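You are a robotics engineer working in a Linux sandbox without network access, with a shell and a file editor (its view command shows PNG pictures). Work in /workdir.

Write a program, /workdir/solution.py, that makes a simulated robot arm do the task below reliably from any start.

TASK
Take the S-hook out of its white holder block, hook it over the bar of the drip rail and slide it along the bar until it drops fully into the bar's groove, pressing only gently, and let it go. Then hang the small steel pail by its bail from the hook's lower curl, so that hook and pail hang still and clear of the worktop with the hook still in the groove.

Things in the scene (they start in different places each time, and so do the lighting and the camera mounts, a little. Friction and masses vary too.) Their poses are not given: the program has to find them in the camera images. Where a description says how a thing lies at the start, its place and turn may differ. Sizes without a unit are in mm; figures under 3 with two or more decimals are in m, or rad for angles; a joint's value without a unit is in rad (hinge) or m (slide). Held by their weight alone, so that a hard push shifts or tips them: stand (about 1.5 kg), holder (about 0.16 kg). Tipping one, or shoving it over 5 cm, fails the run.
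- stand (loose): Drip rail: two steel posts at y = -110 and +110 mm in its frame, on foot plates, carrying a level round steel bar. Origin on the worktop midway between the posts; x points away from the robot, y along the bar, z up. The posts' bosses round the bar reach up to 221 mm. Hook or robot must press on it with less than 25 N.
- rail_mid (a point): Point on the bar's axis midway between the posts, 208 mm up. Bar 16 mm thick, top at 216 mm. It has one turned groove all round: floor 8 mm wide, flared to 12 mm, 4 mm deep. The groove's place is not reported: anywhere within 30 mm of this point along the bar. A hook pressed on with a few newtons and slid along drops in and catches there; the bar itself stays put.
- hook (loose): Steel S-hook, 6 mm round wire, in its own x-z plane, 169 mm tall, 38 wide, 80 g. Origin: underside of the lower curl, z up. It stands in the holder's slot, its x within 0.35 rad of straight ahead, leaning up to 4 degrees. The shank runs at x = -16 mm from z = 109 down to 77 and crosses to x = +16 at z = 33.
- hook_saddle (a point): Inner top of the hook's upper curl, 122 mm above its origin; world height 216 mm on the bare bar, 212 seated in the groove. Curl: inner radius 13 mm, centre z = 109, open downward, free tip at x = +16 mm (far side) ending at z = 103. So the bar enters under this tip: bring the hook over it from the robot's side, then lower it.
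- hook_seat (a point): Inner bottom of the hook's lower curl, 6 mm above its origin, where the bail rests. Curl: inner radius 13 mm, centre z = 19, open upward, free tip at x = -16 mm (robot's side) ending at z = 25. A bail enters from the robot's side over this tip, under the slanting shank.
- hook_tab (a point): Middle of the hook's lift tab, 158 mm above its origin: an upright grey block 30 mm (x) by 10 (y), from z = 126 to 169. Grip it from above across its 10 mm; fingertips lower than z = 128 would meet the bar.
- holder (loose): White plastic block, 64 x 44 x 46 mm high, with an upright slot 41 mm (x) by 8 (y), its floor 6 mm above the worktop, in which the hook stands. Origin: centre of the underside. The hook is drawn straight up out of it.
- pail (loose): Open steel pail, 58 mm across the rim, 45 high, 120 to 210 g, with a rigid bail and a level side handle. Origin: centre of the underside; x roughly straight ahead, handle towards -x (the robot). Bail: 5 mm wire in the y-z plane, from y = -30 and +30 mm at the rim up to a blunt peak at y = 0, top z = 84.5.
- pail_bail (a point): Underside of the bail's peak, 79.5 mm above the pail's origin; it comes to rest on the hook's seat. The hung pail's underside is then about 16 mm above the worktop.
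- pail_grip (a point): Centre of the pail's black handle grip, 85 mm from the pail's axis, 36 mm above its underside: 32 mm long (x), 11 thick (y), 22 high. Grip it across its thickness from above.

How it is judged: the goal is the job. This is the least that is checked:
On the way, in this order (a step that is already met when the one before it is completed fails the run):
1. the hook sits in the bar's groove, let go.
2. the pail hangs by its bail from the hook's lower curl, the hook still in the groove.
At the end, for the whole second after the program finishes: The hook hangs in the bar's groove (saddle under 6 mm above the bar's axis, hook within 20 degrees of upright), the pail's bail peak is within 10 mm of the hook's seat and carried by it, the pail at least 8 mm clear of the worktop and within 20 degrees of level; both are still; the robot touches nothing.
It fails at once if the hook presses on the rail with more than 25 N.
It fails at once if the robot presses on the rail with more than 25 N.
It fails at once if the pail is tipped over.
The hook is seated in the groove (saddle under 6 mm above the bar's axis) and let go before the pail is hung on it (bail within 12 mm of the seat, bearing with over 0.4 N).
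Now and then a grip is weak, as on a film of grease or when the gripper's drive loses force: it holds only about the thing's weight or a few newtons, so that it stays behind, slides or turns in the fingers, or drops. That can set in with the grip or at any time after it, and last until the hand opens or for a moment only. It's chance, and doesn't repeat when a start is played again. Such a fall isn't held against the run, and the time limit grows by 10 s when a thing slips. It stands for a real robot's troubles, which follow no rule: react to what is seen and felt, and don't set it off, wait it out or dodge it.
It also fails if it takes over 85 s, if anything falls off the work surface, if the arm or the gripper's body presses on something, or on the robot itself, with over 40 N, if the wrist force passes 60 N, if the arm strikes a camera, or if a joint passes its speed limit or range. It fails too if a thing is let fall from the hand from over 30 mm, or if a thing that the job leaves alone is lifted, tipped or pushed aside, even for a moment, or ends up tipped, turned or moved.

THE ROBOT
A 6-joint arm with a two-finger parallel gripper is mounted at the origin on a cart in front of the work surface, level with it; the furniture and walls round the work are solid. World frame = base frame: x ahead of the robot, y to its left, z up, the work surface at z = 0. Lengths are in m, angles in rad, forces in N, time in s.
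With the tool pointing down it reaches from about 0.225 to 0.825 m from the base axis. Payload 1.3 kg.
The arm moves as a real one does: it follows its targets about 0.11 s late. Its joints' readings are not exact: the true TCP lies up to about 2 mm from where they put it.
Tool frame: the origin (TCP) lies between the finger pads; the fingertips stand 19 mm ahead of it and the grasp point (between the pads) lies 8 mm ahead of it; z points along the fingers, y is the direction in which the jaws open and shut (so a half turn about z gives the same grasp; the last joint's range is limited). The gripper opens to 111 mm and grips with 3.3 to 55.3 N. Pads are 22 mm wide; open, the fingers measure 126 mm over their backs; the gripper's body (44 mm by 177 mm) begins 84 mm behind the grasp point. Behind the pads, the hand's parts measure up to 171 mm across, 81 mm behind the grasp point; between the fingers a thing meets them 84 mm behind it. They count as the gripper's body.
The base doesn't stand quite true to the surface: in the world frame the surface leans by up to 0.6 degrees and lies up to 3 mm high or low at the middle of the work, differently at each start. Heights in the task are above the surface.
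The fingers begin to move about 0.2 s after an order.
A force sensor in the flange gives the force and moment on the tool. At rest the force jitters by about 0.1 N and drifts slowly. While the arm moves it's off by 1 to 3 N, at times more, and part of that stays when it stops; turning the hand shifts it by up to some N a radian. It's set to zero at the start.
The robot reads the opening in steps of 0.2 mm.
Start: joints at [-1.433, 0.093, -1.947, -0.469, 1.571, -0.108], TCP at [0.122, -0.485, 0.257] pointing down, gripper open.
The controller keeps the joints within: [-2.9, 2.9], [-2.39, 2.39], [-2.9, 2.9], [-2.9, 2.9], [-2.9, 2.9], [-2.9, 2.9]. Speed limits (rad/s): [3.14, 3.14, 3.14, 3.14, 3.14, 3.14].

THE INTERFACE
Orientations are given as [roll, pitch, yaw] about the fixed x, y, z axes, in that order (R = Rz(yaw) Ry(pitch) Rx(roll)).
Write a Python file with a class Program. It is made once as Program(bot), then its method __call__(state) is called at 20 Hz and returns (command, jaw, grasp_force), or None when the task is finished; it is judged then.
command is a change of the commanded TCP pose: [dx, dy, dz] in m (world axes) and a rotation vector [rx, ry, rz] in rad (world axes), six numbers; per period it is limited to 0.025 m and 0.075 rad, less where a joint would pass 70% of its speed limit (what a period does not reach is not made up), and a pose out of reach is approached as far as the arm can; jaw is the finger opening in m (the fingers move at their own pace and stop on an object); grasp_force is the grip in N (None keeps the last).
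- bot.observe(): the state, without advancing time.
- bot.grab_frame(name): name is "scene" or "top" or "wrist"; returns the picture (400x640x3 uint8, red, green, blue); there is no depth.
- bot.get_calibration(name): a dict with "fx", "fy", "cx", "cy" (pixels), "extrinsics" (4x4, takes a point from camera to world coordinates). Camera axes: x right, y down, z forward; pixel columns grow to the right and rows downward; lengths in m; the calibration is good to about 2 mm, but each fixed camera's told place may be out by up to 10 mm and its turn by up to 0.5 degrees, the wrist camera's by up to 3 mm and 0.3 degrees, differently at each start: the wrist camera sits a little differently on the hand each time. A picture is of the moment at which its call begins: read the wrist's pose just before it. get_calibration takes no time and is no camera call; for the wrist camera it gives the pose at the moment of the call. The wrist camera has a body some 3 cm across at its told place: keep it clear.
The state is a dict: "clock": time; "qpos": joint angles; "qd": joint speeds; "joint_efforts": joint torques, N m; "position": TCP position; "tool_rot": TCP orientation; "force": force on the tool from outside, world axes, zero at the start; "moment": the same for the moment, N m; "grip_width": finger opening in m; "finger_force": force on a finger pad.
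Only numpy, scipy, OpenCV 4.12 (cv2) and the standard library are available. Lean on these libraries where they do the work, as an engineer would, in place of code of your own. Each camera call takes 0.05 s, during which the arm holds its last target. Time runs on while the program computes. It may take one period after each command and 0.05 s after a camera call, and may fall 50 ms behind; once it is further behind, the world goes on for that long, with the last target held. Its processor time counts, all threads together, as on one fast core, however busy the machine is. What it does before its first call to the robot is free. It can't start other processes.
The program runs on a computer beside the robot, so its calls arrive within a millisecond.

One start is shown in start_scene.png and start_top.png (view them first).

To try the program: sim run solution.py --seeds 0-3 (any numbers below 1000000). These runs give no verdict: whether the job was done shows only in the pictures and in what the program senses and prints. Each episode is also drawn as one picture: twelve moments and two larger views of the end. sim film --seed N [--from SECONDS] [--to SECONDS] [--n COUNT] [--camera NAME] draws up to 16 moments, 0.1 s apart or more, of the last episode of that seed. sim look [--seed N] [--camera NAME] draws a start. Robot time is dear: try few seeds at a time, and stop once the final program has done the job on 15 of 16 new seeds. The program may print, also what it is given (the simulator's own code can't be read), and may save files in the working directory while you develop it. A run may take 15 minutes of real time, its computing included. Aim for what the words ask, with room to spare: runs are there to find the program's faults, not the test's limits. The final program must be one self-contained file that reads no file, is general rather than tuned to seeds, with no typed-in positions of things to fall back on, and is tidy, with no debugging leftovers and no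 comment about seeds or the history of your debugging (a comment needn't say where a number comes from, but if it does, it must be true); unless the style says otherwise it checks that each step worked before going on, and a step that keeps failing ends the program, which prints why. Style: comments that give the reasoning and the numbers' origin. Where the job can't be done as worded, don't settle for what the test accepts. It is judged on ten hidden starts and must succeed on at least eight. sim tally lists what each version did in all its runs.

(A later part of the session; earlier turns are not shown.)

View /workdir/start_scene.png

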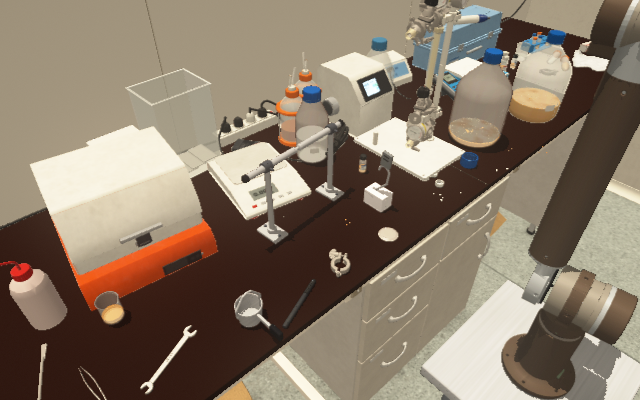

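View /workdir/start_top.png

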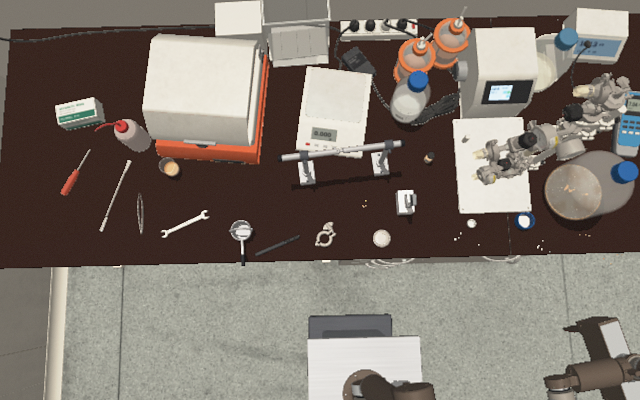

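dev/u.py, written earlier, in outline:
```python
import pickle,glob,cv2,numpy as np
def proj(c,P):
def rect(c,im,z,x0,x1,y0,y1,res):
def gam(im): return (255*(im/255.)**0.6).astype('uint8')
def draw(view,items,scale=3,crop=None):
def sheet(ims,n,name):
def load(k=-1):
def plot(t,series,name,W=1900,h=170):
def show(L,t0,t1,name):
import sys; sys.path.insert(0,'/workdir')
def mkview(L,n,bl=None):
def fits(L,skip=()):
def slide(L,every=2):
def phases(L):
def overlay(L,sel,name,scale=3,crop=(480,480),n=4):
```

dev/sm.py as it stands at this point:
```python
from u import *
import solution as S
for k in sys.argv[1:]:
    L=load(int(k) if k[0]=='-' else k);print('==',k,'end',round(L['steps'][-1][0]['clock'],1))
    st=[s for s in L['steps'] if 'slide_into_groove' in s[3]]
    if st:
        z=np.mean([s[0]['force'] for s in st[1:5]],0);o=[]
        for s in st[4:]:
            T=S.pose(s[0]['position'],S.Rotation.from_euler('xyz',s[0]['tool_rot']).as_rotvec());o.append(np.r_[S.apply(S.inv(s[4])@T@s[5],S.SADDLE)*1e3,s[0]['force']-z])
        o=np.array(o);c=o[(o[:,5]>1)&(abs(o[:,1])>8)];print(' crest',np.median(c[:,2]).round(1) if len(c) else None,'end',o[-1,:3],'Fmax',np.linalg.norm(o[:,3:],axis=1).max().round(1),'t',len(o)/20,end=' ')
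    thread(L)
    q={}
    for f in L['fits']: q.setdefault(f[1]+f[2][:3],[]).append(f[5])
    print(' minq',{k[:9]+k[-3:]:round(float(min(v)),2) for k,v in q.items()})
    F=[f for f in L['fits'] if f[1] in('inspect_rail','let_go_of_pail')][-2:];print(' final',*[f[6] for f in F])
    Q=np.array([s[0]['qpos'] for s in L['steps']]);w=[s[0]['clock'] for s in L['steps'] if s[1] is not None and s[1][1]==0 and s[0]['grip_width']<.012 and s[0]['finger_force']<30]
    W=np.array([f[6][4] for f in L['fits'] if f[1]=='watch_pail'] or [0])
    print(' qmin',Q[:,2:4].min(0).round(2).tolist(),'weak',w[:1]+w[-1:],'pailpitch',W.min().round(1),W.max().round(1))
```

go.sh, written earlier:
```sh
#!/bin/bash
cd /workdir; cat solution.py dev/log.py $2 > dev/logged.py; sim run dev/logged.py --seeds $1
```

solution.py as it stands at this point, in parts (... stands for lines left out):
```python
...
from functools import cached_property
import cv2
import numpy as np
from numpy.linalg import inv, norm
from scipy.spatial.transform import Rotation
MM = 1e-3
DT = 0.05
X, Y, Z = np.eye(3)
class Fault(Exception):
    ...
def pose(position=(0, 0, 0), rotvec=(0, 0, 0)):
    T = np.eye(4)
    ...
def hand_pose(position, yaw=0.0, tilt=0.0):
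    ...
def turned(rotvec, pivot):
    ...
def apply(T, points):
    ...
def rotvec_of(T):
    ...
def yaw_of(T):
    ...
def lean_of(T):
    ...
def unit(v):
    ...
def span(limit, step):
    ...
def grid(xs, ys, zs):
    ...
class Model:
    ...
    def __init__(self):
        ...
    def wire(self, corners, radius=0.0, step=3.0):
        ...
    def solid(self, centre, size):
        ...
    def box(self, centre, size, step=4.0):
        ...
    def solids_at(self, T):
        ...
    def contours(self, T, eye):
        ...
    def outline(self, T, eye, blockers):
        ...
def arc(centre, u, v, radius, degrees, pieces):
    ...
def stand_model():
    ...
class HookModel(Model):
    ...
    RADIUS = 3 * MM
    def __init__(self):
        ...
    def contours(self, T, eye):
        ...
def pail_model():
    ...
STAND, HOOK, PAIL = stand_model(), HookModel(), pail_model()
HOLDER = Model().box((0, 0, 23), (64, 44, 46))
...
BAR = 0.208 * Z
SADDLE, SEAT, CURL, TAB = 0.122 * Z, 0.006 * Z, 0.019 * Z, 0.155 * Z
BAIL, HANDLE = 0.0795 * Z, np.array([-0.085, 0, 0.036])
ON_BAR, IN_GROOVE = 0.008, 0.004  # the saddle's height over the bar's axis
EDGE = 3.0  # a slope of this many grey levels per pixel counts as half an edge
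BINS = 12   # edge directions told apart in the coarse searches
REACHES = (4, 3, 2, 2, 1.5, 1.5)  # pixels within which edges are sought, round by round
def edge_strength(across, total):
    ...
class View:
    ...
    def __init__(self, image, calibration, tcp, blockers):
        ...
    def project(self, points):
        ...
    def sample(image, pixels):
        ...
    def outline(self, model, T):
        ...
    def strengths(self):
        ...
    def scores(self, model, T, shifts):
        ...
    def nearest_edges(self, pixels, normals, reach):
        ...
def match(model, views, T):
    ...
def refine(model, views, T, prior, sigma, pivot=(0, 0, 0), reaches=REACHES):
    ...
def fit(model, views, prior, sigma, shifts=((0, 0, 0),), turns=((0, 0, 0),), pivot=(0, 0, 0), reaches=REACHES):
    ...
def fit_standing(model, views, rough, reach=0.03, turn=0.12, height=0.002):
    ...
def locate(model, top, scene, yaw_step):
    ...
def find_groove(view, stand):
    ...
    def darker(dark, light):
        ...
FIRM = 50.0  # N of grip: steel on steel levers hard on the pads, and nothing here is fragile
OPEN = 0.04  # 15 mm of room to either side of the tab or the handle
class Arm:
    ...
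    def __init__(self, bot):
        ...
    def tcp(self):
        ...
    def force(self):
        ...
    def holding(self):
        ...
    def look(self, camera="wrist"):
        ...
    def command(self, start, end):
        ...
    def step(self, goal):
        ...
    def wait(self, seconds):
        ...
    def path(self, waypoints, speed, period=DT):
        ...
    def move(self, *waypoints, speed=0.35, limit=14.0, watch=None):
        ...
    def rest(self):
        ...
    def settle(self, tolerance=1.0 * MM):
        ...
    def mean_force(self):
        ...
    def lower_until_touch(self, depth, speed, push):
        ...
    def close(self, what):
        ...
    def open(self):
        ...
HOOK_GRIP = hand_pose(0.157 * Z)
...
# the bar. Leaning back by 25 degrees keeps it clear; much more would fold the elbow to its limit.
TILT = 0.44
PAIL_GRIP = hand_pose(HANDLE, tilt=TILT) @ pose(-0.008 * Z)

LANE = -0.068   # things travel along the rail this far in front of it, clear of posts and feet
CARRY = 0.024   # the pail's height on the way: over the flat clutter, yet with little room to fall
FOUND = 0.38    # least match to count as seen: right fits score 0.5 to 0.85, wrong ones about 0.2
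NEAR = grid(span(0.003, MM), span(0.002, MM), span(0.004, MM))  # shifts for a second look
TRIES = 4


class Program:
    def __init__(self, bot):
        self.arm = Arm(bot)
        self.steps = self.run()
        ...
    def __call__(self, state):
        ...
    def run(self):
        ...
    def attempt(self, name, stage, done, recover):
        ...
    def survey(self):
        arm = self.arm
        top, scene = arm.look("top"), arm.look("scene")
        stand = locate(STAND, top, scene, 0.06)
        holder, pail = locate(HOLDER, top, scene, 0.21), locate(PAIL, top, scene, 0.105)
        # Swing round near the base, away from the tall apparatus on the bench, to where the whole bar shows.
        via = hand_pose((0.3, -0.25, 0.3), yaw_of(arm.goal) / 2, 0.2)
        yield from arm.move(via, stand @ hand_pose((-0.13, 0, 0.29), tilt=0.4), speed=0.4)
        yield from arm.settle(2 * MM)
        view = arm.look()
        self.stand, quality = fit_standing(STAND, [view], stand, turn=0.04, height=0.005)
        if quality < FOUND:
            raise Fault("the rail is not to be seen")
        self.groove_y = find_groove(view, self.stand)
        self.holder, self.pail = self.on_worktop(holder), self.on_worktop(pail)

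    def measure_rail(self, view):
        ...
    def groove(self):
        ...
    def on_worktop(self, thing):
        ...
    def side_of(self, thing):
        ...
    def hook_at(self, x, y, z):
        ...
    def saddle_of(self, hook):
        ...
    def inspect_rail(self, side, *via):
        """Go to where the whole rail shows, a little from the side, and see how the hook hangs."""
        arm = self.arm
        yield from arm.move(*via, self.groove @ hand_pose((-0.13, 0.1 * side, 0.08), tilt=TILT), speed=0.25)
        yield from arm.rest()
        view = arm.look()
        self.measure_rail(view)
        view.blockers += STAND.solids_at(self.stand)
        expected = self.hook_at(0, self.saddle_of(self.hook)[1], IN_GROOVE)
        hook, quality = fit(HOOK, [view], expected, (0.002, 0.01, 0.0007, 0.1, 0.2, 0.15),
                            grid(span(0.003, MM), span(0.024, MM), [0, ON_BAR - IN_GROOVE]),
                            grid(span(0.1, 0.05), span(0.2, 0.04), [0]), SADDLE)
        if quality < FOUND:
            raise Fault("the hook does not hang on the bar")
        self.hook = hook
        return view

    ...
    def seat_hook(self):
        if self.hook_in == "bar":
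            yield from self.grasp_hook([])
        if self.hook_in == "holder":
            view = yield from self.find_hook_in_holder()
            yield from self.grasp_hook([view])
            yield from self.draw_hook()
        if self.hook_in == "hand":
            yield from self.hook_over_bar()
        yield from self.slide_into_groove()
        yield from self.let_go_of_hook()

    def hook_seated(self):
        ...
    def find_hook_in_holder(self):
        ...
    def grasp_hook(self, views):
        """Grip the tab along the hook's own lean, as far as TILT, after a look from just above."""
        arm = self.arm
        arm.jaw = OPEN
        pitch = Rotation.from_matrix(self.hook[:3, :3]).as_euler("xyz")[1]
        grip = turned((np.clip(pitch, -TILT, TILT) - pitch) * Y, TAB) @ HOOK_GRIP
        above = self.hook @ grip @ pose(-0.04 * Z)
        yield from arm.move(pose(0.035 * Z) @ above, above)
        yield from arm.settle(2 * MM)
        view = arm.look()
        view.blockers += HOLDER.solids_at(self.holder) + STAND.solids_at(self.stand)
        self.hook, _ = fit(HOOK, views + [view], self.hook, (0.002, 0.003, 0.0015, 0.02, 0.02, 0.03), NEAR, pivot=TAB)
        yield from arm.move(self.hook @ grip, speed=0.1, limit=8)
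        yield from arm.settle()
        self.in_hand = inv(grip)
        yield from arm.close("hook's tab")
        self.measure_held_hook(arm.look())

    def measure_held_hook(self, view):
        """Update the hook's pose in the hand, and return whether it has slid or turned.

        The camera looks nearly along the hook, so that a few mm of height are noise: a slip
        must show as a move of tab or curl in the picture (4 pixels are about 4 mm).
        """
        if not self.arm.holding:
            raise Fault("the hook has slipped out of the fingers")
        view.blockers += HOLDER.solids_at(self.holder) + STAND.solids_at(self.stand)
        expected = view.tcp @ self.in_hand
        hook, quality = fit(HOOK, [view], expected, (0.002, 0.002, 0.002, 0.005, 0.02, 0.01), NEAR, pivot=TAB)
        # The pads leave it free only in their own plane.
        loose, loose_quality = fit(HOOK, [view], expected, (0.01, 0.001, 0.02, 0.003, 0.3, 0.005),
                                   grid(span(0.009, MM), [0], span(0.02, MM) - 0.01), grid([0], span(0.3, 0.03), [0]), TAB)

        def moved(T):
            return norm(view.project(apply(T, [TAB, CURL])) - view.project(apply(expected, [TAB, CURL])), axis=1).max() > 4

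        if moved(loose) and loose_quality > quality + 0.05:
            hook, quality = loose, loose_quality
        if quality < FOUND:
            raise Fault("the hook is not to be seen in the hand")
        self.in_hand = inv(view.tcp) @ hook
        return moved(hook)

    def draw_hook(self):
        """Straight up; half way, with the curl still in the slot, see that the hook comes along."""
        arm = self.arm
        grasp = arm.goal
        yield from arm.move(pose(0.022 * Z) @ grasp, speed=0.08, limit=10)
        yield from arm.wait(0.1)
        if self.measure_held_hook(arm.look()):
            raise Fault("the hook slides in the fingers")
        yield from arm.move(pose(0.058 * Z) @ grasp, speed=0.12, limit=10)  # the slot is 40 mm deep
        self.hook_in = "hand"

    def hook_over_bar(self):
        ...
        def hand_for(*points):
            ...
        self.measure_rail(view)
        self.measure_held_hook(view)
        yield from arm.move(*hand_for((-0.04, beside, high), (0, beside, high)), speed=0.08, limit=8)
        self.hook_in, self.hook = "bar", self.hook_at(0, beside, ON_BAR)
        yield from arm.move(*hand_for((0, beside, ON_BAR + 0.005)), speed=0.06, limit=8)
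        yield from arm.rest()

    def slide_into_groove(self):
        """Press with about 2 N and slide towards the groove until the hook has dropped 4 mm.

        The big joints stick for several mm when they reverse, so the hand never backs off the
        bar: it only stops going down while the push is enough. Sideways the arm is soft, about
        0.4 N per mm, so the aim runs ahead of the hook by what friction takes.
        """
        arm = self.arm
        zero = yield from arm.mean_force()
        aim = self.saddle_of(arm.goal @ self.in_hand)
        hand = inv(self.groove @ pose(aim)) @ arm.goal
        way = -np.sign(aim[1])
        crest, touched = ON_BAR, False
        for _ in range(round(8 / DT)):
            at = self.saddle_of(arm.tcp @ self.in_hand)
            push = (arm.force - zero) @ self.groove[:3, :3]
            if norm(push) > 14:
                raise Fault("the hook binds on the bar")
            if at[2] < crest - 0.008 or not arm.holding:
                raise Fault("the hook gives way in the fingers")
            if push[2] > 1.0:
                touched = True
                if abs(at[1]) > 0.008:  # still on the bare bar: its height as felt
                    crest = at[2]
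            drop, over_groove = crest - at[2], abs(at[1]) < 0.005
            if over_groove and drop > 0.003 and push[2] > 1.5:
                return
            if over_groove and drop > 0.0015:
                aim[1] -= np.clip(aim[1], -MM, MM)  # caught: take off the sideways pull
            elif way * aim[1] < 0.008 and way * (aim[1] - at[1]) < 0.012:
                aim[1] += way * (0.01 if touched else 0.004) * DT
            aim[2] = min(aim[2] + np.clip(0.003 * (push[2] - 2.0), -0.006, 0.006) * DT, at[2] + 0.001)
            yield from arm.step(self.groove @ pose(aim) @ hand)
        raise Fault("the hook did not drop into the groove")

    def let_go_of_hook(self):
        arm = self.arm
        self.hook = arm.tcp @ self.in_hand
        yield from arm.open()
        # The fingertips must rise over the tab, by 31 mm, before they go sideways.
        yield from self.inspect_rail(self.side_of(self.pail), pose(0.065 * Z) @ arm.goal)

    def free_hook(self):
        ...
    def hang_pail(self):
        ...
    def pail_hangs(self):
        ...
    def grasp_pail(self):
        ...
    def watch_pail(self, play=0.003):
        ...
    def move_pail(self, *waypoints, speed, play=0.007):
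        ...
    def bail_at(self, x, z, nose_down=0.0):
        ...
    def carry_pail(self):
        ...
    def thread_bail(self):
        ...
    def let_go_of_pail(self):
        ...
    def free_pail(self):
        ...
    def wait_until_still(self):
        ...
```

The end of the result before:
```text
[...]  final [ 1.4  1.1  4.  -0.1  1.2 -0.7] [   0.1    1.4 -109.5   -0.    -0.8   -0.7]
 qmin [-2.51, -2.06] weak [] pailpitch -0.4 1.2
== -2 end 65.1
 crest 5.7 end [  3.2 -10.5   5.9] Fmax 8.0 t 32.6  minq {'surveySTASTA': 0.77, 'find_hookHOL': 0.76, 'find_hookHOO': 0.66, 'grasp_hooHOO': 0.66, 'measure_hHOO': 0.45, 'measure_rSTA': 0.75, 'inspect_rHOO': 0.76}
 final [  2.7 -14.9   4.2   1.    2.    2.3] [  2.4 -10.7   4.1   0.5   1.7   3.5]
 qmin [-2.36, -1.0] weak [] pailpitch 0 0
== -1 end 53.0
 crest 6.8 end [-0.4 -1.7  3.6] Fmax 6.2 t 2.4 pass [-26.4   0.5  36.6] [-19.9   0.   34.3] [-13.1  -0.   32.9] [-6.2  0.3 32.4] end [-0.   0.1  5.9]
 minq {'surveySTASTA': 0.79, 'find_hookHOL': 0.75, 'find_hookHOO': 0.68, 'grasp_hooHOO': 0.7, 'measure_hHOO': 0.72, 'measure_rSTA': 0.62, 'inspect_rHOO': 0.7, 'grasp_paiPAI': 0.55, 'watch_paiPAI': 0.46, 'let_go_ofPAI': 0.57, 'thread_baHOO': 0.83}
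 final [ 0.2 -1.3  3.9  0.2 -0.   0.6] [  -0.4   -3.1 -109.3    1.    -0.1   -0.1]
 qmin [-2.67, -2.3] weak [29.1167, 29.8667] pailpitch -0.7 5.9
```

```bash
cd /workdir/dev; python3 -c "
from u import *
import solution as S
L=load('0286.34');fits(L);slide(L,4);overlay(L,lambda f:f[2]=='HOOK' and f[0]<40,'../a.png',n=5,crop=(384,480));show(L,12,24,'../b.png')" | head -110
```

View /workdir/b.png

```text
  4.0 survey               STAND  [2]            q=0.77 [587.1 147.1   0.6   0.3   0.2  -6.5]
  5.2 find_hook_in_holder  HOLDER [3]            q=0.76 [491.2 -88.   -0.3   0.3   0.1   8.5]
  5.2 find_hook_in_holder  HOOK   [3]            q=0.66 [ -79.4 -250.3  -80.8    1.    -5.7   14.8]
  6.5 grasp_hook           HOOK   [3, 4]         q=0.66 [ -79.1 -250.9  -82.3    1.4   -5.5   14.4]
  8.1 measure_held_hook    HOOK   [5]            q=0.45 [ 0.8  2.8 -0.3  0.1 -0.1  0.1]
  8.1 measure_held_hook    HOOK   [5]            q=0.56 [ 4.6  1.5  6.5  0.1 -0.5  0. ]
  8.9 measure_held_hook    HOOK   [6]            q=0.51 [ 4.9  1.9  6.4  0.2 -0.7  0.2]
  8.9 measure_held_hook    HOOK   [6]            q=0.54 [1.  1.5 6.4 0.1 0.9 0.1]
 11.6 measure_rail         STAND  [7]            q=0.75 [588.3 147.2   0.4   0.3   0.3  -6.4]
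 11.6 measure_held_hook    HOOK   [7]            q=0.78 [2.  1.8 5.8 0.1 0.4 0.1]
 11.6 measure_held_hook    HOOK   [7]            q=0.78 [1.5 1.9 4.7 0.1 0.6 0.1]
 23.9 measure_rail         STAND  [8]            q=0.75 [587.1 146.4  -0.6   0.3   0.3  -6.5]
 23.9 inspect_rail         HOOK   [8]            q=0.77 [  1.6 -20.4   4.1   0.9  -0.8  -0.8]
 25.4 grasp_hook           HOOK   [9]            q=0.77 [ -0.8 -17.3   5.1   0.4  -1.3  -0.3]
 27.8 measure_held_hook    HOOK   [10]           q=0.72 [ 0.3  3.   0.7  0.  -0.2 -0. ]
 27.8 measure_held_hook    HOOK   [10]           q=0.72 [ 1.1  2.6  5.2  0.2  0.2 -0. ]
 38.1 measure_rail         STAND  [11]           q=0.77 [587.1 146.4  -0.3   0.3   0.3  -6.5]
 38.1 inspect_rail         HOOK   [11]           q=0.77 [  1.8 -17.9   4.1   0.7  -0.9   0.2]
 39.7 grasp_hook           HOOK   [12]           q=0.75 [ -0.7 -15.    4.9   0.2  -0.4   0.7]
 41.2 measure_held_hook    HOOK   [13]           q=0.70 [-0.2  3.   0.7  0.   0.2 -0. ]
 41.2 measure_held_hook    HOOK   [13]           q=0.71 [ 0.5  2.6  4.7  0.2  0.7 -0. ]
 51.6 measure_rail         STAND  [14]           q=0.75 [587.  146.4  -0.5   0.3   0.3  -6.5]
 51.6 inspect_rail         HOOK   [14]           q=0.78 [  2.7 -14.9   4.2   1.    2.    2.3]
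 53.2 grasp_hook           HOOK   [15]           q=0.78 [  0.2 -12.1   5.4   0.5   1.4   2.8]
 54.8 measure_held_hook    HOOK   [16]           q=0.71 [-0.   2.5  0.5 -0.1  0.1  0.1]
 54.8 measure_held_hook    HOOK   [16]           q=0.76 [ 1.1  2.   7.2  0.1  0.7 -0. ]
 65.1 measure_rail         STAND  [17]           q=0.76 [586.9 146.3  -0.4   0.4   0.3  -6.4]
 65.1 inspect_rail         HOOK   [17]           q=0.76 [  2.4 -10.7   4.1   0.5   1.7   3.5]
13.84 [  0.  -19.8  12.7] [  0.9 -20.5  14.3] [ 0.1 -0.1  0.3]
14.04 [  0.  -18.4  12.5] [  1.1 -20.4  14.2] [-1.6 -0.4  3. ]
14.24 [  0.  -16.4  13.6] [  1.3 -20.4  14.1] [-2.7 -0.9  5.1]
14.44 [  0.  -14.4  14.8] [  1.1 -20.4  14.1] [-2.1 -0.5  5.3]
14.64 [  0.  -12.4  15.1] [  1.  -20.3  14.1] [-1.3 -1.1  4.3]
14.84 [  0.  -10.4  15.1] [  1.3 -20.3  14.1] [-2.6 -1.4  5.6]
15.04 [ 0.  -8.4 15.1] [  1.8 -20.3  14.1] [-2.9 -1.7  5.7]
15.24 [ 0.  -7.9 15.2] [  2.3 -20.2  14.2] [-3.1 -2.   5.8]
15.44 [ 0.  -7.9 15.2] [  2.4 -20.2  14.2] [-3.1 -2.3  5.7]
15.64 [ 0.  -7.9 15.2] [  2.3 -20.2  14.2] [-3.1 -2.3  5.7]
15.84 [ 0.  -7.9 15.2] [  2.4 -20.2  14.2] [-3.  -2.2  5.6]
16.04 [-0.  -7.9 15.2] [  2.4 -20.2  14.2] [-2.9 -2.2  5.5]
16.24 [ 0.  -7.9 15.2] [  2.4 -20.2  14.2] [-2.9 -2.2  5.6]
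16.44 [ 0.  -7.9 15.2] [  2.4 -20.2  14.2] [-2.9 -2.3  5.7]
16.64 [ 0.  -7.9 15.2] [  2.4 -20.2  14.2] [-2.8 -2.3  5.6]
16.84 [ 0.  -7.9 15.2] [  2.4 -20.2  14.2] [-3.1 -2.1  5.7]
17.04 [ 0.  -7.9 15.2] [  2.4 -20.2  14.2] [-2.9 -2.3  5.6]
17.24 [ 0.  -7.9 15.2] [  2.4 -20.2  14.2] [-3.  -2.2  5.7]
17.44 [ 0.  -7.9 15.2] [  2.4 -20.2  14.2] [-3.  -2.3  5.5]
17.64 [ 0.  -7.9 15.2] [  2.4 -20.2  14.2] [-3.1 -2.2  5.7]
17.84 [ 0.  -7.9 15.2] [  2.4 -20.2  14.2] [-2.8 -2.2  5.5]
18.04 [ 0.  -7.9 15.2] [  2.4 -20.2  14.2] [-3.  -2.3  5.7]
18.24 [ 0.  -7.9 15.2] [  2.4 -20.2  14.2] [-2.8 -2.3  5.6]
18.44 [ 0.  -7.9 15.2] [  2.4 -20.2  14.2] [-3.2 -2.4  5.7]
18.64 [ 0.  -7.9 15.2] [  2.4 -20.2  14.2] [-3.  -2.4  5.8]
18.84 [ 0.  -7.9 15.2] [  2.4 -20.2  14.2] [-3.  -2.   5.7]
19.04 [ 0.  -7.9 15.2] [  2.4 -20.2  14.2] [-3.1 -2.1  5.7]
19.24 [ 0.  -7.9 15.2] [  2.4 -20.2  14.2] [-3.1 -2.2  5.8]
19.44 [ 0.  -7.9 15.2] [  2.4 -20.2  14.2] [-3.3 -2.3  5.6]
19.64 [ 0.  -7.9 15.2] [  2.4 -20.2  14.2] [-3.1 -2.2  5.6]
19.84 [ 0.  -7.9 15.2] [  2.4 -20.2  14.2] [-3.2 -2.1  5.6]
20.04 [ 0.  -7.9 15.2] [  2.4 -20.2  14.2] [-3.  -2.3  5.6]
20.24 [ 0.  -7.9 15.2] [  2.4 -20.2  14.2] [-3.  -2.3  5.6]
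20.44 [ 0.  -7.9 15.2] [  2.4 -20.2  14.2] [-3.1 -2.1  5.6]
20.64 [ 0.  -7.9 15.2] [  2.4 -20.2  14.2] [-3.1 -2.2  5.5]
20.84 [ 0.  -7.9 15.2] [  2.4 -20.2  14.2] [-3.  -2.3  5.6]
21.04 [ 0.  -7.9 15.2] [  2.4 -20.2  14.2] [-3.1 -2.2  5.5]
21.24 [ 0.  -7.9 15.2] [  2.4 -20.2  14.2] [-3.  -2.3  5.8]
21.44 [ 0.  -7.9 15.2] [  2.4 -20.2  14.2] [-3.  -2.2  5.7]
21.64 [ 0.  -7.9 15.2] [  2.4 -20.2  14.2] [-3.1 -2.2  5.5]
27.79 [ -0.9 -14.4   5.9] [ -0.3 -17.6   5.7] [ 0.   0.2 -1.4]
28.04 [ -0.9 -14.2   5.6] [ -0.3 -17.6   5.6] [-0.1 -0.  -1.1]
28.24 [ -0.9 -12.5   5.2] [ -0.1 -17.6   5.5] [-2.  -0.4  1.3]
28.44 [ -0.9 -10.5   6.2] [  0.3 -17.6   5.4] [-2.6 -1.3  3.2]
28.64 [-0.9 -8.5  6.5] [  0.7 -17.6   5.5] [-3.  -0.8  4.8]
28.84 [-0.9 -6.5  6.5] [  1.1 -17.5   5.5] [-3.2 -2.6  4.9]
29.04 [-0.9 -5.   6.6] [  1.6 -17.4   5.6] [-3.2 -3.9  4.7]
29.24 [-0.9 -5.   6.6] [  1.9 -17.4   5.6] [-3.2 -4.5  4.7]
29.44 [-0.9 -5.   6.6] [  1.9 -17.4   5.6] [-3.1 -4.3  4.8]
29.64 [-0.9 -5.   6.6] [  1.9 -17.4   5.6] [-3.1 -4.4  4.7]
29.84 [-0.9 -5.   6.6] [  1.9 -17.4   5.6] [-3.1 -4.2  5. ]
30.04 [-0.9 -5.   6.6] [  1.9 -17.3   5.6] [-3.1 -4.2  5. ]
30.24 [-0.9 -5.   6.6] [  1.9 -17.4   5.6] [-3.1 -4.3  5. ]
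30.44 [-0.9 -5.   6.6] [  1.9 -17.4   5.6] [-3.2 -4.2  4.9]
30.64 [-0.9 -5.   6.6] [  1.9 -17.4   5.6] [-3.1 -4.3  5. ]
30.84 [-0.9 -5.   6.6] [  1.9 -17.4   5.6] [-3.1 -4.5  4.9]
31.04 [-0.9 -5.   6.6] [  1.9 -17.4   5.6] [-3.1 -4.3  5.1]
31.24 [-0.9 -5.   6.6] [  1.9 -17.4   5.6] [-3.  -4.3  5. ]
31.44 [-0.9 -5.   6.6] [  1.9 -17.4   5.6] [-3.1 -4.3  5.1]
31.64 [-0.9 -5.   6.6] [  1.9 -17.4   5.6] [-3.  -4.4  5. ]
31.84 [-0.9 -5.   6.6] [  1.9 -17.4   5.6] [-3.1 -4.2  5. ]
32.04 [-0.9 -5.   6.6] [  1.9 -17.4   5.6] [-3.  -4.5  5. ]
32.24 [-0.9 -5.   6.6] [  1.9 -17.4   5.6] [-3.1 -4.2  4.9]
32.44 [-0.9 -5.   6.6] [  1.9 -17.4   5.6] [-2.8 -4.2  4.9]
32.64 [-0.9 -5.   6.6] [  1.9 -17.4   5.6] [-3.1 -4.3  5. ]
32.84 [-0.9 -5.   6.6] [  1.9 -17.4   5.6] [-3.  -4.1  5.1]
33.04 [-0.9 -5.   6.6] [  1.9 -17.3   5.6] [-3.  -4.   4.9]
33.24 [-0.9 -5.   6.6] [  1.9 -17.4   5.6] [-3.  -4.4  5.2]
33.44 [-0.9 -5.   6.6] [  1.9 -17.4   5.6] [-3.2 -4.1  5. ]
33.64 [-0.9 -5.   6.6] [  1.9 -17.4   5.6] [-3.  -4.2  5.1]
33.84 [-0.9 -5.   6.6] [  1.9 -17.4   5.6] [-3.2 -4.3  5. ]
34.04 [-0.9 -5.   6.6] [  1.9 -17.4   5.6] [-2.9 -4.3  4.9]
34.24 [-0.9 -5.   6.6] [  1.9 -17.4   5.6] [-3.2 -4.2  5.1]
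34.44 [-0.9 -5.   6.6] [  1.9 -17.4   5.6] [-3.2 -4.1  4.8]
34.64 [-0.9 -5.   6.6] [  1.9 -17.3   5.6] [-3.  -4.3  5.2]
34.84 [-0.9 -5.   6.6] [  1.9 -17.4   5.6] [-3.  -4.4  5.1]
35.04 [-0.9 -5.   6.6] [  1.9 -17.4   5.6] [-3.1 -4.2  4.9]
35.24 [-0.9 -5.   6.6] [  1.9 -17.4   5.6] [-3.1 -4.2  4.9]
35.44 [-0.9 -5.   6.6] [  1.9 -17.4   5.6] [-3.1 -4.4  5. ]
35.64 [-0.9 -5.   6.6] [  1.9 -17.4   5.6] [-3.  -4.3  4.9]
35.84 [-0.9 -5.   6.6] [  1.9 -17.4   5.6] [-3.  -4.4  5.1]
41.24 [ -0.6 -12.    5.7] [ -0.  -13.7   5.8] [ 0.2 -0.2 -0.8]
Exception ignored on flushing sys.stdout:
BrokenPipeError: [Errno 32] Broken pipe
```

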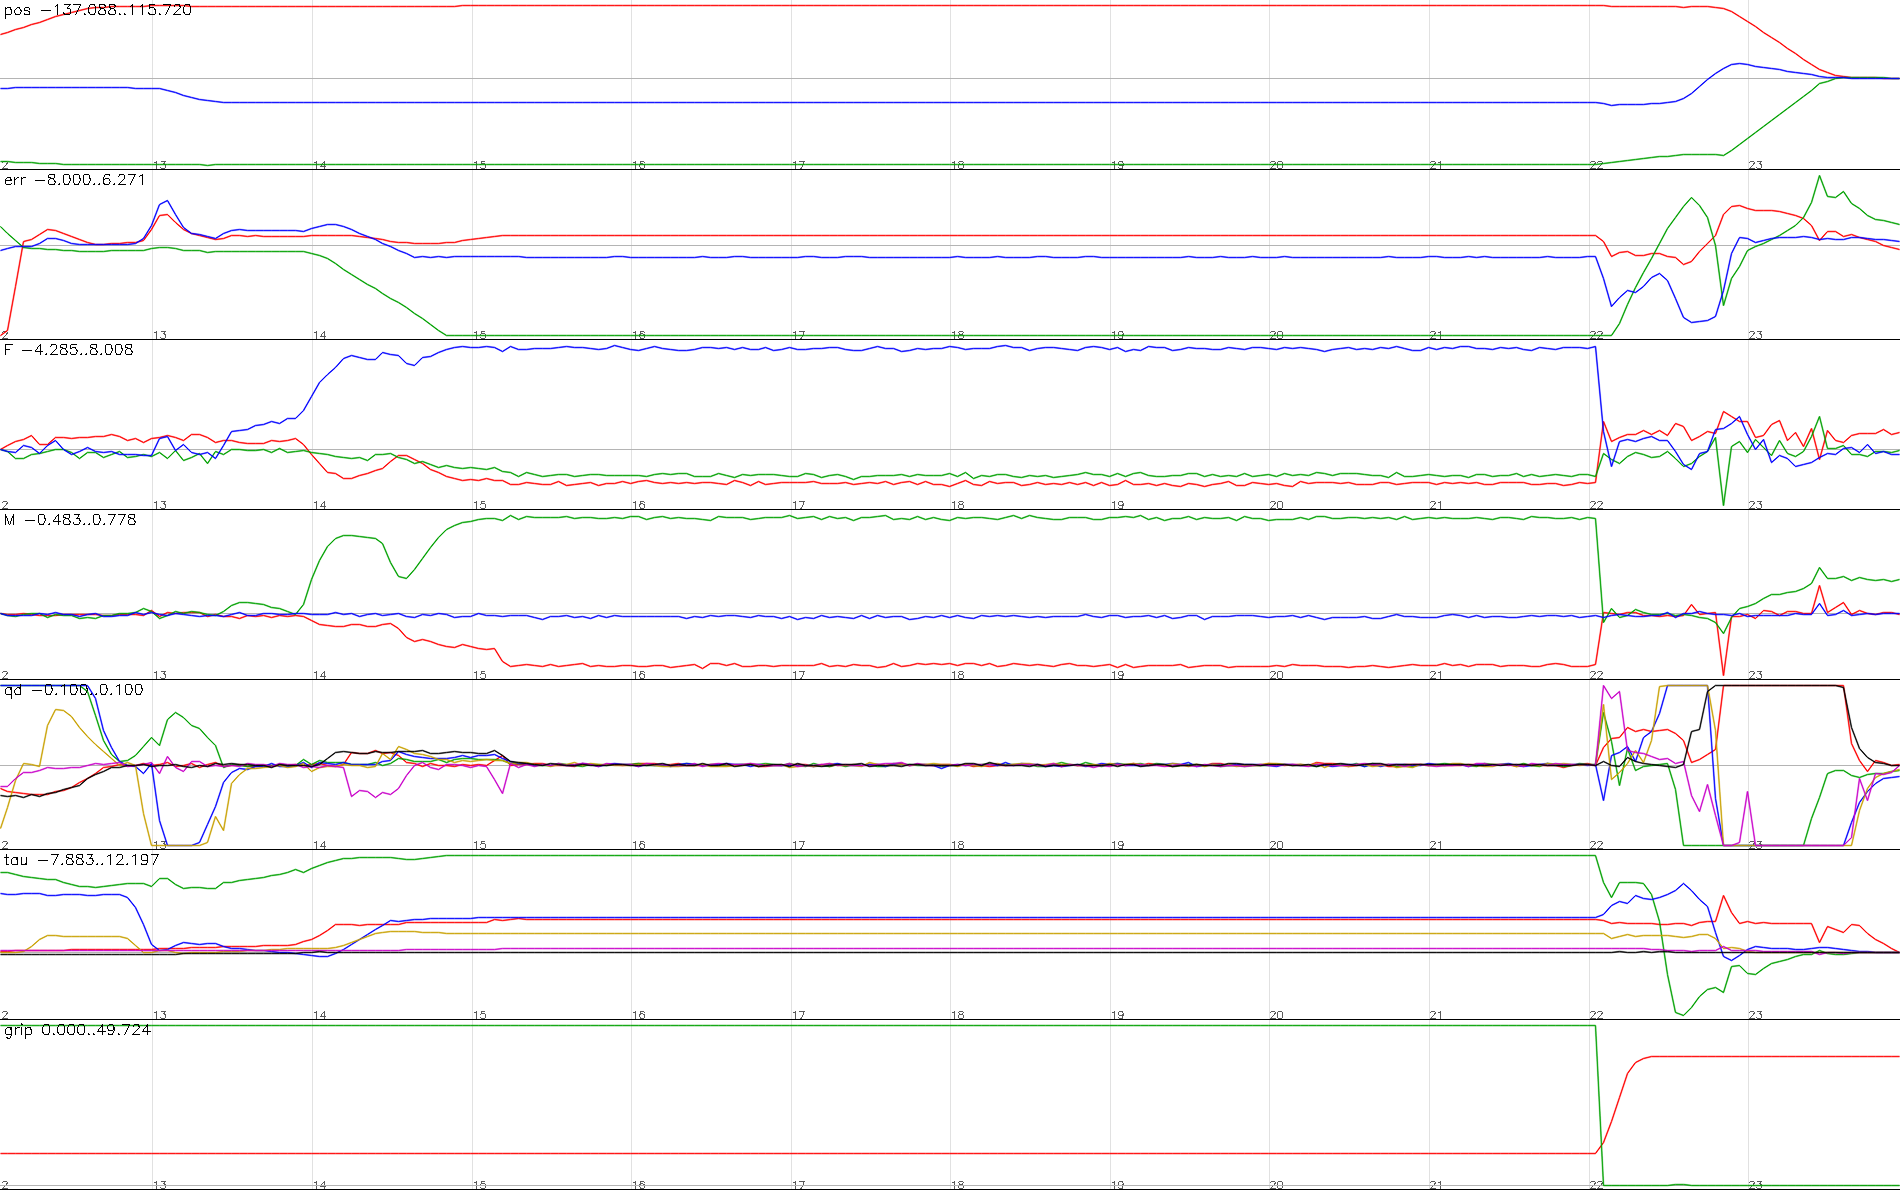

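```bash
cd /workdir; python3 - <<'E'
s=open('solution.py').read()
def rep(a,b):
    global s
    assert s.count(a)==1,(s.count(a),a)
    s=s.replace(a,b)
def between(a,b,new):
    global s
    i=s.index(a);j=s.index(b,i) if b else len(s)
    s=s[:i]+new+s[j:]
rep('''        self.measure_held_hook(arm.look())

''','''        # Closing draws the hook sideways by the camera mount's error, but cannot change its height.
        view = self.look_at_hook()
        hook, _ = fit(HOOK, [view], view.tcp @ self.in_hand, (0.002, 0.004, 0.001, 0.005, 0.02, 0.01),
                      grid(span(0.003, MM / 2), span(0.005, MM / 2), [0]), pivot=TAB)
        self.in_hand = inv(view.tcp) @ hook

    def look_at_hook(self):
        view = self.arm.look()
        view.blockers += HOLDER.solids_at(self.holder) + STAND.solids_at(self.stand)
        return view

''')
rep('''        view = arm.look()
        view.blockers += HOLDER.solids_at(self.holder) + STAND.solids_at(self.stand)
        self.hook, _ = fit(HOOK, views + [view], self.hook, (0.002, 0.003, 0.0015, 0.02, 0.02, 0.03), NEAR, pivot=TAB)''',
'''        self.hook, _ = fit(HOOK, views + [self.look_at_hook()], self.hook, (0.002, 0.003, 0.001, 0.02, 0.02, 0.03),
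                           grid(span(0.003, MM), span(0.003, MM), [0]), pivot=TAB)''')
rep("NEAR = grid(span(0.003, MM), span(0.002, MM), span(0.004, MM))  # shifts for a second look\n","")
rep('''        view.blockers += HOLDER.solids_at(self.holder) + STAND.solids_at(self.stand)
        expected = view.tcp @ self.in_hand
        hook, quality = fit(HOOK, [view], expected, (0.002, 0.002, 0.002, 0.005, 0.02, 0.01), NEAR, pivot=TAB)
        # The pads leave it free only in their own plane.
        loose, loose_quality = fit(HOOK, [view], expected, (0.01, 0.001, 0.02, 0.003, 0.3, 0.005),''','''        expected = view.tcp @ self.in_hand
        hook, quality = refine(HOOK, [view], expected, expected, (0.001, 0.0005, 0.0015, 0.005, 0.02, 0.01), TAB)
        # If it slips, the pads leave it free only in their own plane.
        loose, loose_quality = fit(HOOK, [view], expected, (0.01, 0.0003, 0.02, 0.003, 0.3, 0.005),''')
rep("        if self.measure_held_hook(arm.look()):","        if self.measure_held_hook(self.look_at_hook()):")
rep('''        view = arm.look()
        self.measure_rail(view)
        self.measure_held_hook(view)
''','''        view = arm.look()
        self.measure_rail(view)
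        view.blockers += STAND.solids_at(self.stand)
        self.measure_held_hook(view)
''')
between('    def slide_into_groove','    def let_go_of_hook','''    def slide_into_groove(self):
        """Press with about 2 N and slide towards the groove until the hook has dropped 4 mm.

        Sideways the arm is soft, about 0.4 N per mm, so the aim runs ahead of the hook by what
        friction takes. Upwards its big joints stick for several mm, so too hard a push eases
        only slowly and then all at once; the hook is then simply set down again.
        """
        arm = self.arm
        zero = yield from arm.mean_force()
        aim = self.saddle_of(arm.goal @ self.in_hand)
        hand = inv(self.groove @ pose(aim)) @ arm.goal
        crest, touched = ON_BAR, False
        for _ in range(round(9 / DT)):
            at = self.saddle_of(arm.tcp @ self.in_hand)
            push = (arm.force - zero) @ self.groove[:3, :3]
            if norm(push) > 14:
                raise Fault("the hook binds on the bar")
            if at[2] < crest - 0.008 or not arm.holding:
                raise Fault("the hook gives way in the fingers")
            if push[2] > 1.0:
                touched = True
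                if abs(at[1]) > 0.008:  # still on the bare bar: its height as felt
                    crest = at[2]
            drop, over_groove, free = crest - at[2], abs(at[1]) < 0.005, push[2] < 0.5
            if over_groove and drop > 0.003 and push[2] > 1.5:
                return
            way = -np.sign(at[1])
            if over_groove and (drop > 0.0015 or free):
                aim[1] -= np.clip(aim[1], -MM, MM)  # take off the sideways pull
            elif way * aim[1] < 0.006:
                aim[1] += way * (0.01 if touched else 0.004) * DT
            aim[2] += np.clip(0.0025 * (push[2] - 2.0), -0.005, 0.008) * DT
            aim[2] = min(aim[2], at[2] + (0 if free else 0.01))
            yield from arm.step(self.groove @ pose(aim) @ hand)
        raise Fault("the hook did not drop into the groove")

''')
open('solution.py','w').write(s)
E
cat > dev/th2.py <<'E'
from u import *
from solution import *
import solution as S
class A: holding=True
for k in range(-10,0):
    L=load(k);st=[s for s in L['steps'] if 'slide_into_groove' in s[3]]
    z=np.mean([s[0]['force'] for s in st[1:5]],0);o=[]
    for s in st[4:100]:
        T=S.pose(s[0]['position'],S.Rotation.from_euler('xyz',s[0]['tool_rot']).as_rotvec());o.append(np.r_[S.apply(inv(s[4])@T@inv(HOOK_GRIP),S.SADDLE)*1e3,s[0]['force']-z])
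    o=np.array(o);truth=8-np.median(o[(o[:,5]>1.5)&(abs(o[:,1])>8),2])
    F=list({f[3][-1]:f for f in L['fits'] if f[1]=='measure_held_hook'}.items())[:3]
    P=Program.__new__(Program);P.arm=A();v=mkview(L,F[0][0],F[0][1][7])
    h,q=fit(HOOK,[v],v.tcp@inv(HOOK_GRIP),(0.002, 0.004, 0.001, 0.005, 0.02, 0.01),grid(span(0.003, MM / 2), span(0.005, MM / 2), [0]), pivot=TAB);P.in_hand=inv(v.tcp)@h
    d=lambda:(apply(HOOK_GRIP@P.in_hand,SADDLE)-SADDLE)*1e3
    out=[round(truth,1),d(),round(q,2)];ih=P.in_hand
    for n,f in F[1:]: out+=[P.measure_held_hook(mkview(L,n,f[7])),d()]
    for dz,dp in((.006,0),(.015,0),(0,.1)):
        P.in_hand=ih@pose(dz*Z)@turned(dp*Y,TAB);out+=['|',P.measure_held_hook(mkview(L,F[2][0],F[2][1][7])),d()]
    print(*out)
E
cd dev; python3 th2.py; cd ..; dev/go.sh 15; cd dev; python3 sm.py -1;python3 -c "
from u import *
slide(load(),3)"
```

```text
-1.6 [ 0.1 -1.1 -0.1] 0.65 False [-0.2 -1.1 -0.4] False [-0.  -0.9 -0.7] | True [-0.3 -0.9 -1.3] | True [-0.2 -0.9 -1.2] | True [-0.3 -0.9 -1.4]
-1.5 [ 0.1 -1.3 -0.1] 0.72 False [ 0.1 -1.2 -0.2] False [ 0.5 -1.1 -0.8] | True [ 0.6 -1.1 -1.3] | True [ 0.6 -1.1 -1.2] | True [ 0.6 -1.1 -1.4]
0.2 [-0.5  1.9  0.1] 0.61 False [-0.5  1.9  0.2] False [-0.2  1.7 -0.1] | True [-0.3  1.7 -0.4] | True [-0.2  1.7 -0.2] | True [-0.3  1.7 -0.5]
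-0.6 [-0.2 -1.   0. ] 0.75 False [-0.2 -1.   0. ] False [-0.  -0.8 -0.3] | True [ 0.1 -0.8 -0.5] | True [ 0.1 -0.8 -0.3] | True [ 0.1 -0.8 -0.5]
-2.0 [-1.5 -1.7 -0. ] 0.7 False [-1.8 -1.5 -0.1] False [-1.4 -1.4 -0.4] | True [-1.6 -1.4 -0.8] | True [-1.5 -1.4 -0.7] | True [-1.6 -1.4 -0.9]
-2.1 [ 0.9  0.6 -0.1] 0.62 False [ 1.1  0.8 -0.1] False [ 0.7  0.7 -0.3] | True [ 0.8  0.8 -1.2] | True [ 0.8  0.8 -1. ] | True [ 0.8  0.8 -1.3]
-0.6 [-0.  -0.1 -0.2] 0.64 False [-0.1  0.  -0.6] False [-0.   0.  -0.9] | True [ 0.1 -0.  -0.9] | True [ 0.1 -0.  -0.8] | True [ 0.1 -0.  -0.9]
-0.7 [ 0.7 -1.8 -0.2] 0.6 False [ 0.5 -1.6 -0.3] False [ 0.9 -1.7 -0.6] | True [ 0.9 -1.7 -0.7] | True [ 0.9 -1.7 -0.7] | True [ 0.9 -1.7 -0.8]
-0.4 [0.5 2.8 0. ] 0.46 False [0.5 2.9 0.1] False [ 0.6  2.6 -0.8] | False [1.1 2.3 5.1] | True [ 0.6  2.6 -1.6] | True [ 0.6  2.6 -1.8]
0.0 [-0.5 -0.9 -0.1] 0.71 False [-0.6 -0.8 -0.1] False [-0.7 -0.7 -0.4] | True [-0.8 -0.7 -0.9] | True [-0.8 -0.7 -0.8] | True [-0.9 -0.7 -1. ]
seed 15: ran (38.93 s, 0.97 s of it while the program computed)
  peaks (forces smoothed over 0.04 s; joint_speed as a share of its limit): {'wrist_N': 5.57, 'joint_speed': 0.45}
  printed:
    Done: the hook hangs in the groove and carries the pail.
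    log 0635.14
seed 15 drawn, picture: /workdir/pics/film_43_15.png
1 run
== -1 end 37.5
 crest 8.1 end [2.1 0.3 4.6] Fmax 6.8 t 3.45 pass [-28.2   1.   36.4] [-18.2   0.4  33.6] [-14.8   0.3  33.2] [-7.9  0.1 33.1] end [ 0.7 -0.3  7.1]
 minq {'surveySTASTA': 0.77, 'find_hookHOL': 0.76, 'find_hookHOO': 0.67, 'grasp_hooHOO': 0.44, 'measure_hHOO': 0.46, 'measure_rSTA': 0.6, 'inspect_rHOO': 0.64, 'grasp_paiPAI': 0.56, 'watch_paiPAI': 0.52, 'thread_baHOO': 0.81, 'let_go_ofPAI': 0.6}
 final [ 2.5 -0.   4.   0.3  2.3  0.1] [  -1.2   -0.6 -110.7    1.4   -3.2    0.1]
 qmin [-2.52, -2.02] weak [] pailpitch 0.2 0.8
13.75 [ -0.  -19.8  12.8] [  0.4 -20.6  13.3] [0.  0.1 0.2]
13.9 [ -0.  -19.2  12. ] [  0.4 -20.6  13.1] [-0.1  0.1 -0.3]
14.05 [ -0.  -18.6  11.3] [  0.6 -20.6  12. ] [-0.1  0.3 -0.1]
14.2 [ -0.  -18.   10.6] [  0.8 -20.5  11.4] [-0.1  0.2 -0.1]
14.35 [ -0.  -17.4   9.8] [  0.8 -19.8  10.6] [ 0.1  0.2 -0. ]
14.5 [ -0.  -16.8   9.1] [  0.5 -18.6   9.9] [0.2 0.1 0. ]
14.65 [ -0.  -16.2   8.3] [  0.4 -17.6   9.1] [ 0.3  0.4 -0.1]
14.8 [ -0.  -15.6   7.7] [  0.3 -16.8   8.5] [0.2 0.1 0.3]
14.95 [ -0.  -14.4   7.3] [  0.5 -16.8   8.3] [-1.1 -0.4  1.5]
15.1 [ -0.  -12.9   7.6] [  0.6 -16.8   8.1] [-1.9 -0.9  3.4]
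15.25 [ -0.  -11.4   8.5] [  0.9 -16.7   8.1] [-2.8 -1.3  4.8]
15.4 [-0.  -9.9  9.7] [  1.1 -16.7   8.1] [-2.7 -1.4  6. ]
15.55 [-0.  -8.4 10.7] [  0.8 -16.    8.1] [-1.7 -3.4  4. ]
15.7 [-0.  -6.9  8. ] [-0.6 -8.6  8.3] [ 0.4 -0.7  0.1]
15.85 [-0.  -5.4  8.6] [-0.6 -7.4  8. ] [-1.8 -1.7  4.7]
16.0 [-0.  -3.9  9.1] [-0.1 -6.7  8.1] [-1.2 -2.8  2.9]
16.15 [-0.  -1.4  6.7] [-1.9 -0.5  6.8] [ 0.1  0.3 -0.2]
16.3 [-0.   0.   5.5] [-2.2  2.7  5.5] [ 0.2  0.  -0.4]
16.45 [-0.   0.   4.7] [-1.   1.9  5. ] [-0.1  0.1 -0.5]
16.6 [-0.  0.  4.] [-0.5  2.5  5.2] [-0.5 -0.5 -0.3]
16.75 [-0.   0.   3.3] [0.3 2.3 5.2] [-0.1  0.1  0. ]
16.9 [-0.   0.   2.5] [1.2 1.2 5.1] [ 0.3 -0.3 -0.1]
17.05 [-0.   0.   1.8] [2.  0.5 5. ] [-0.   0.1  0.1]
```

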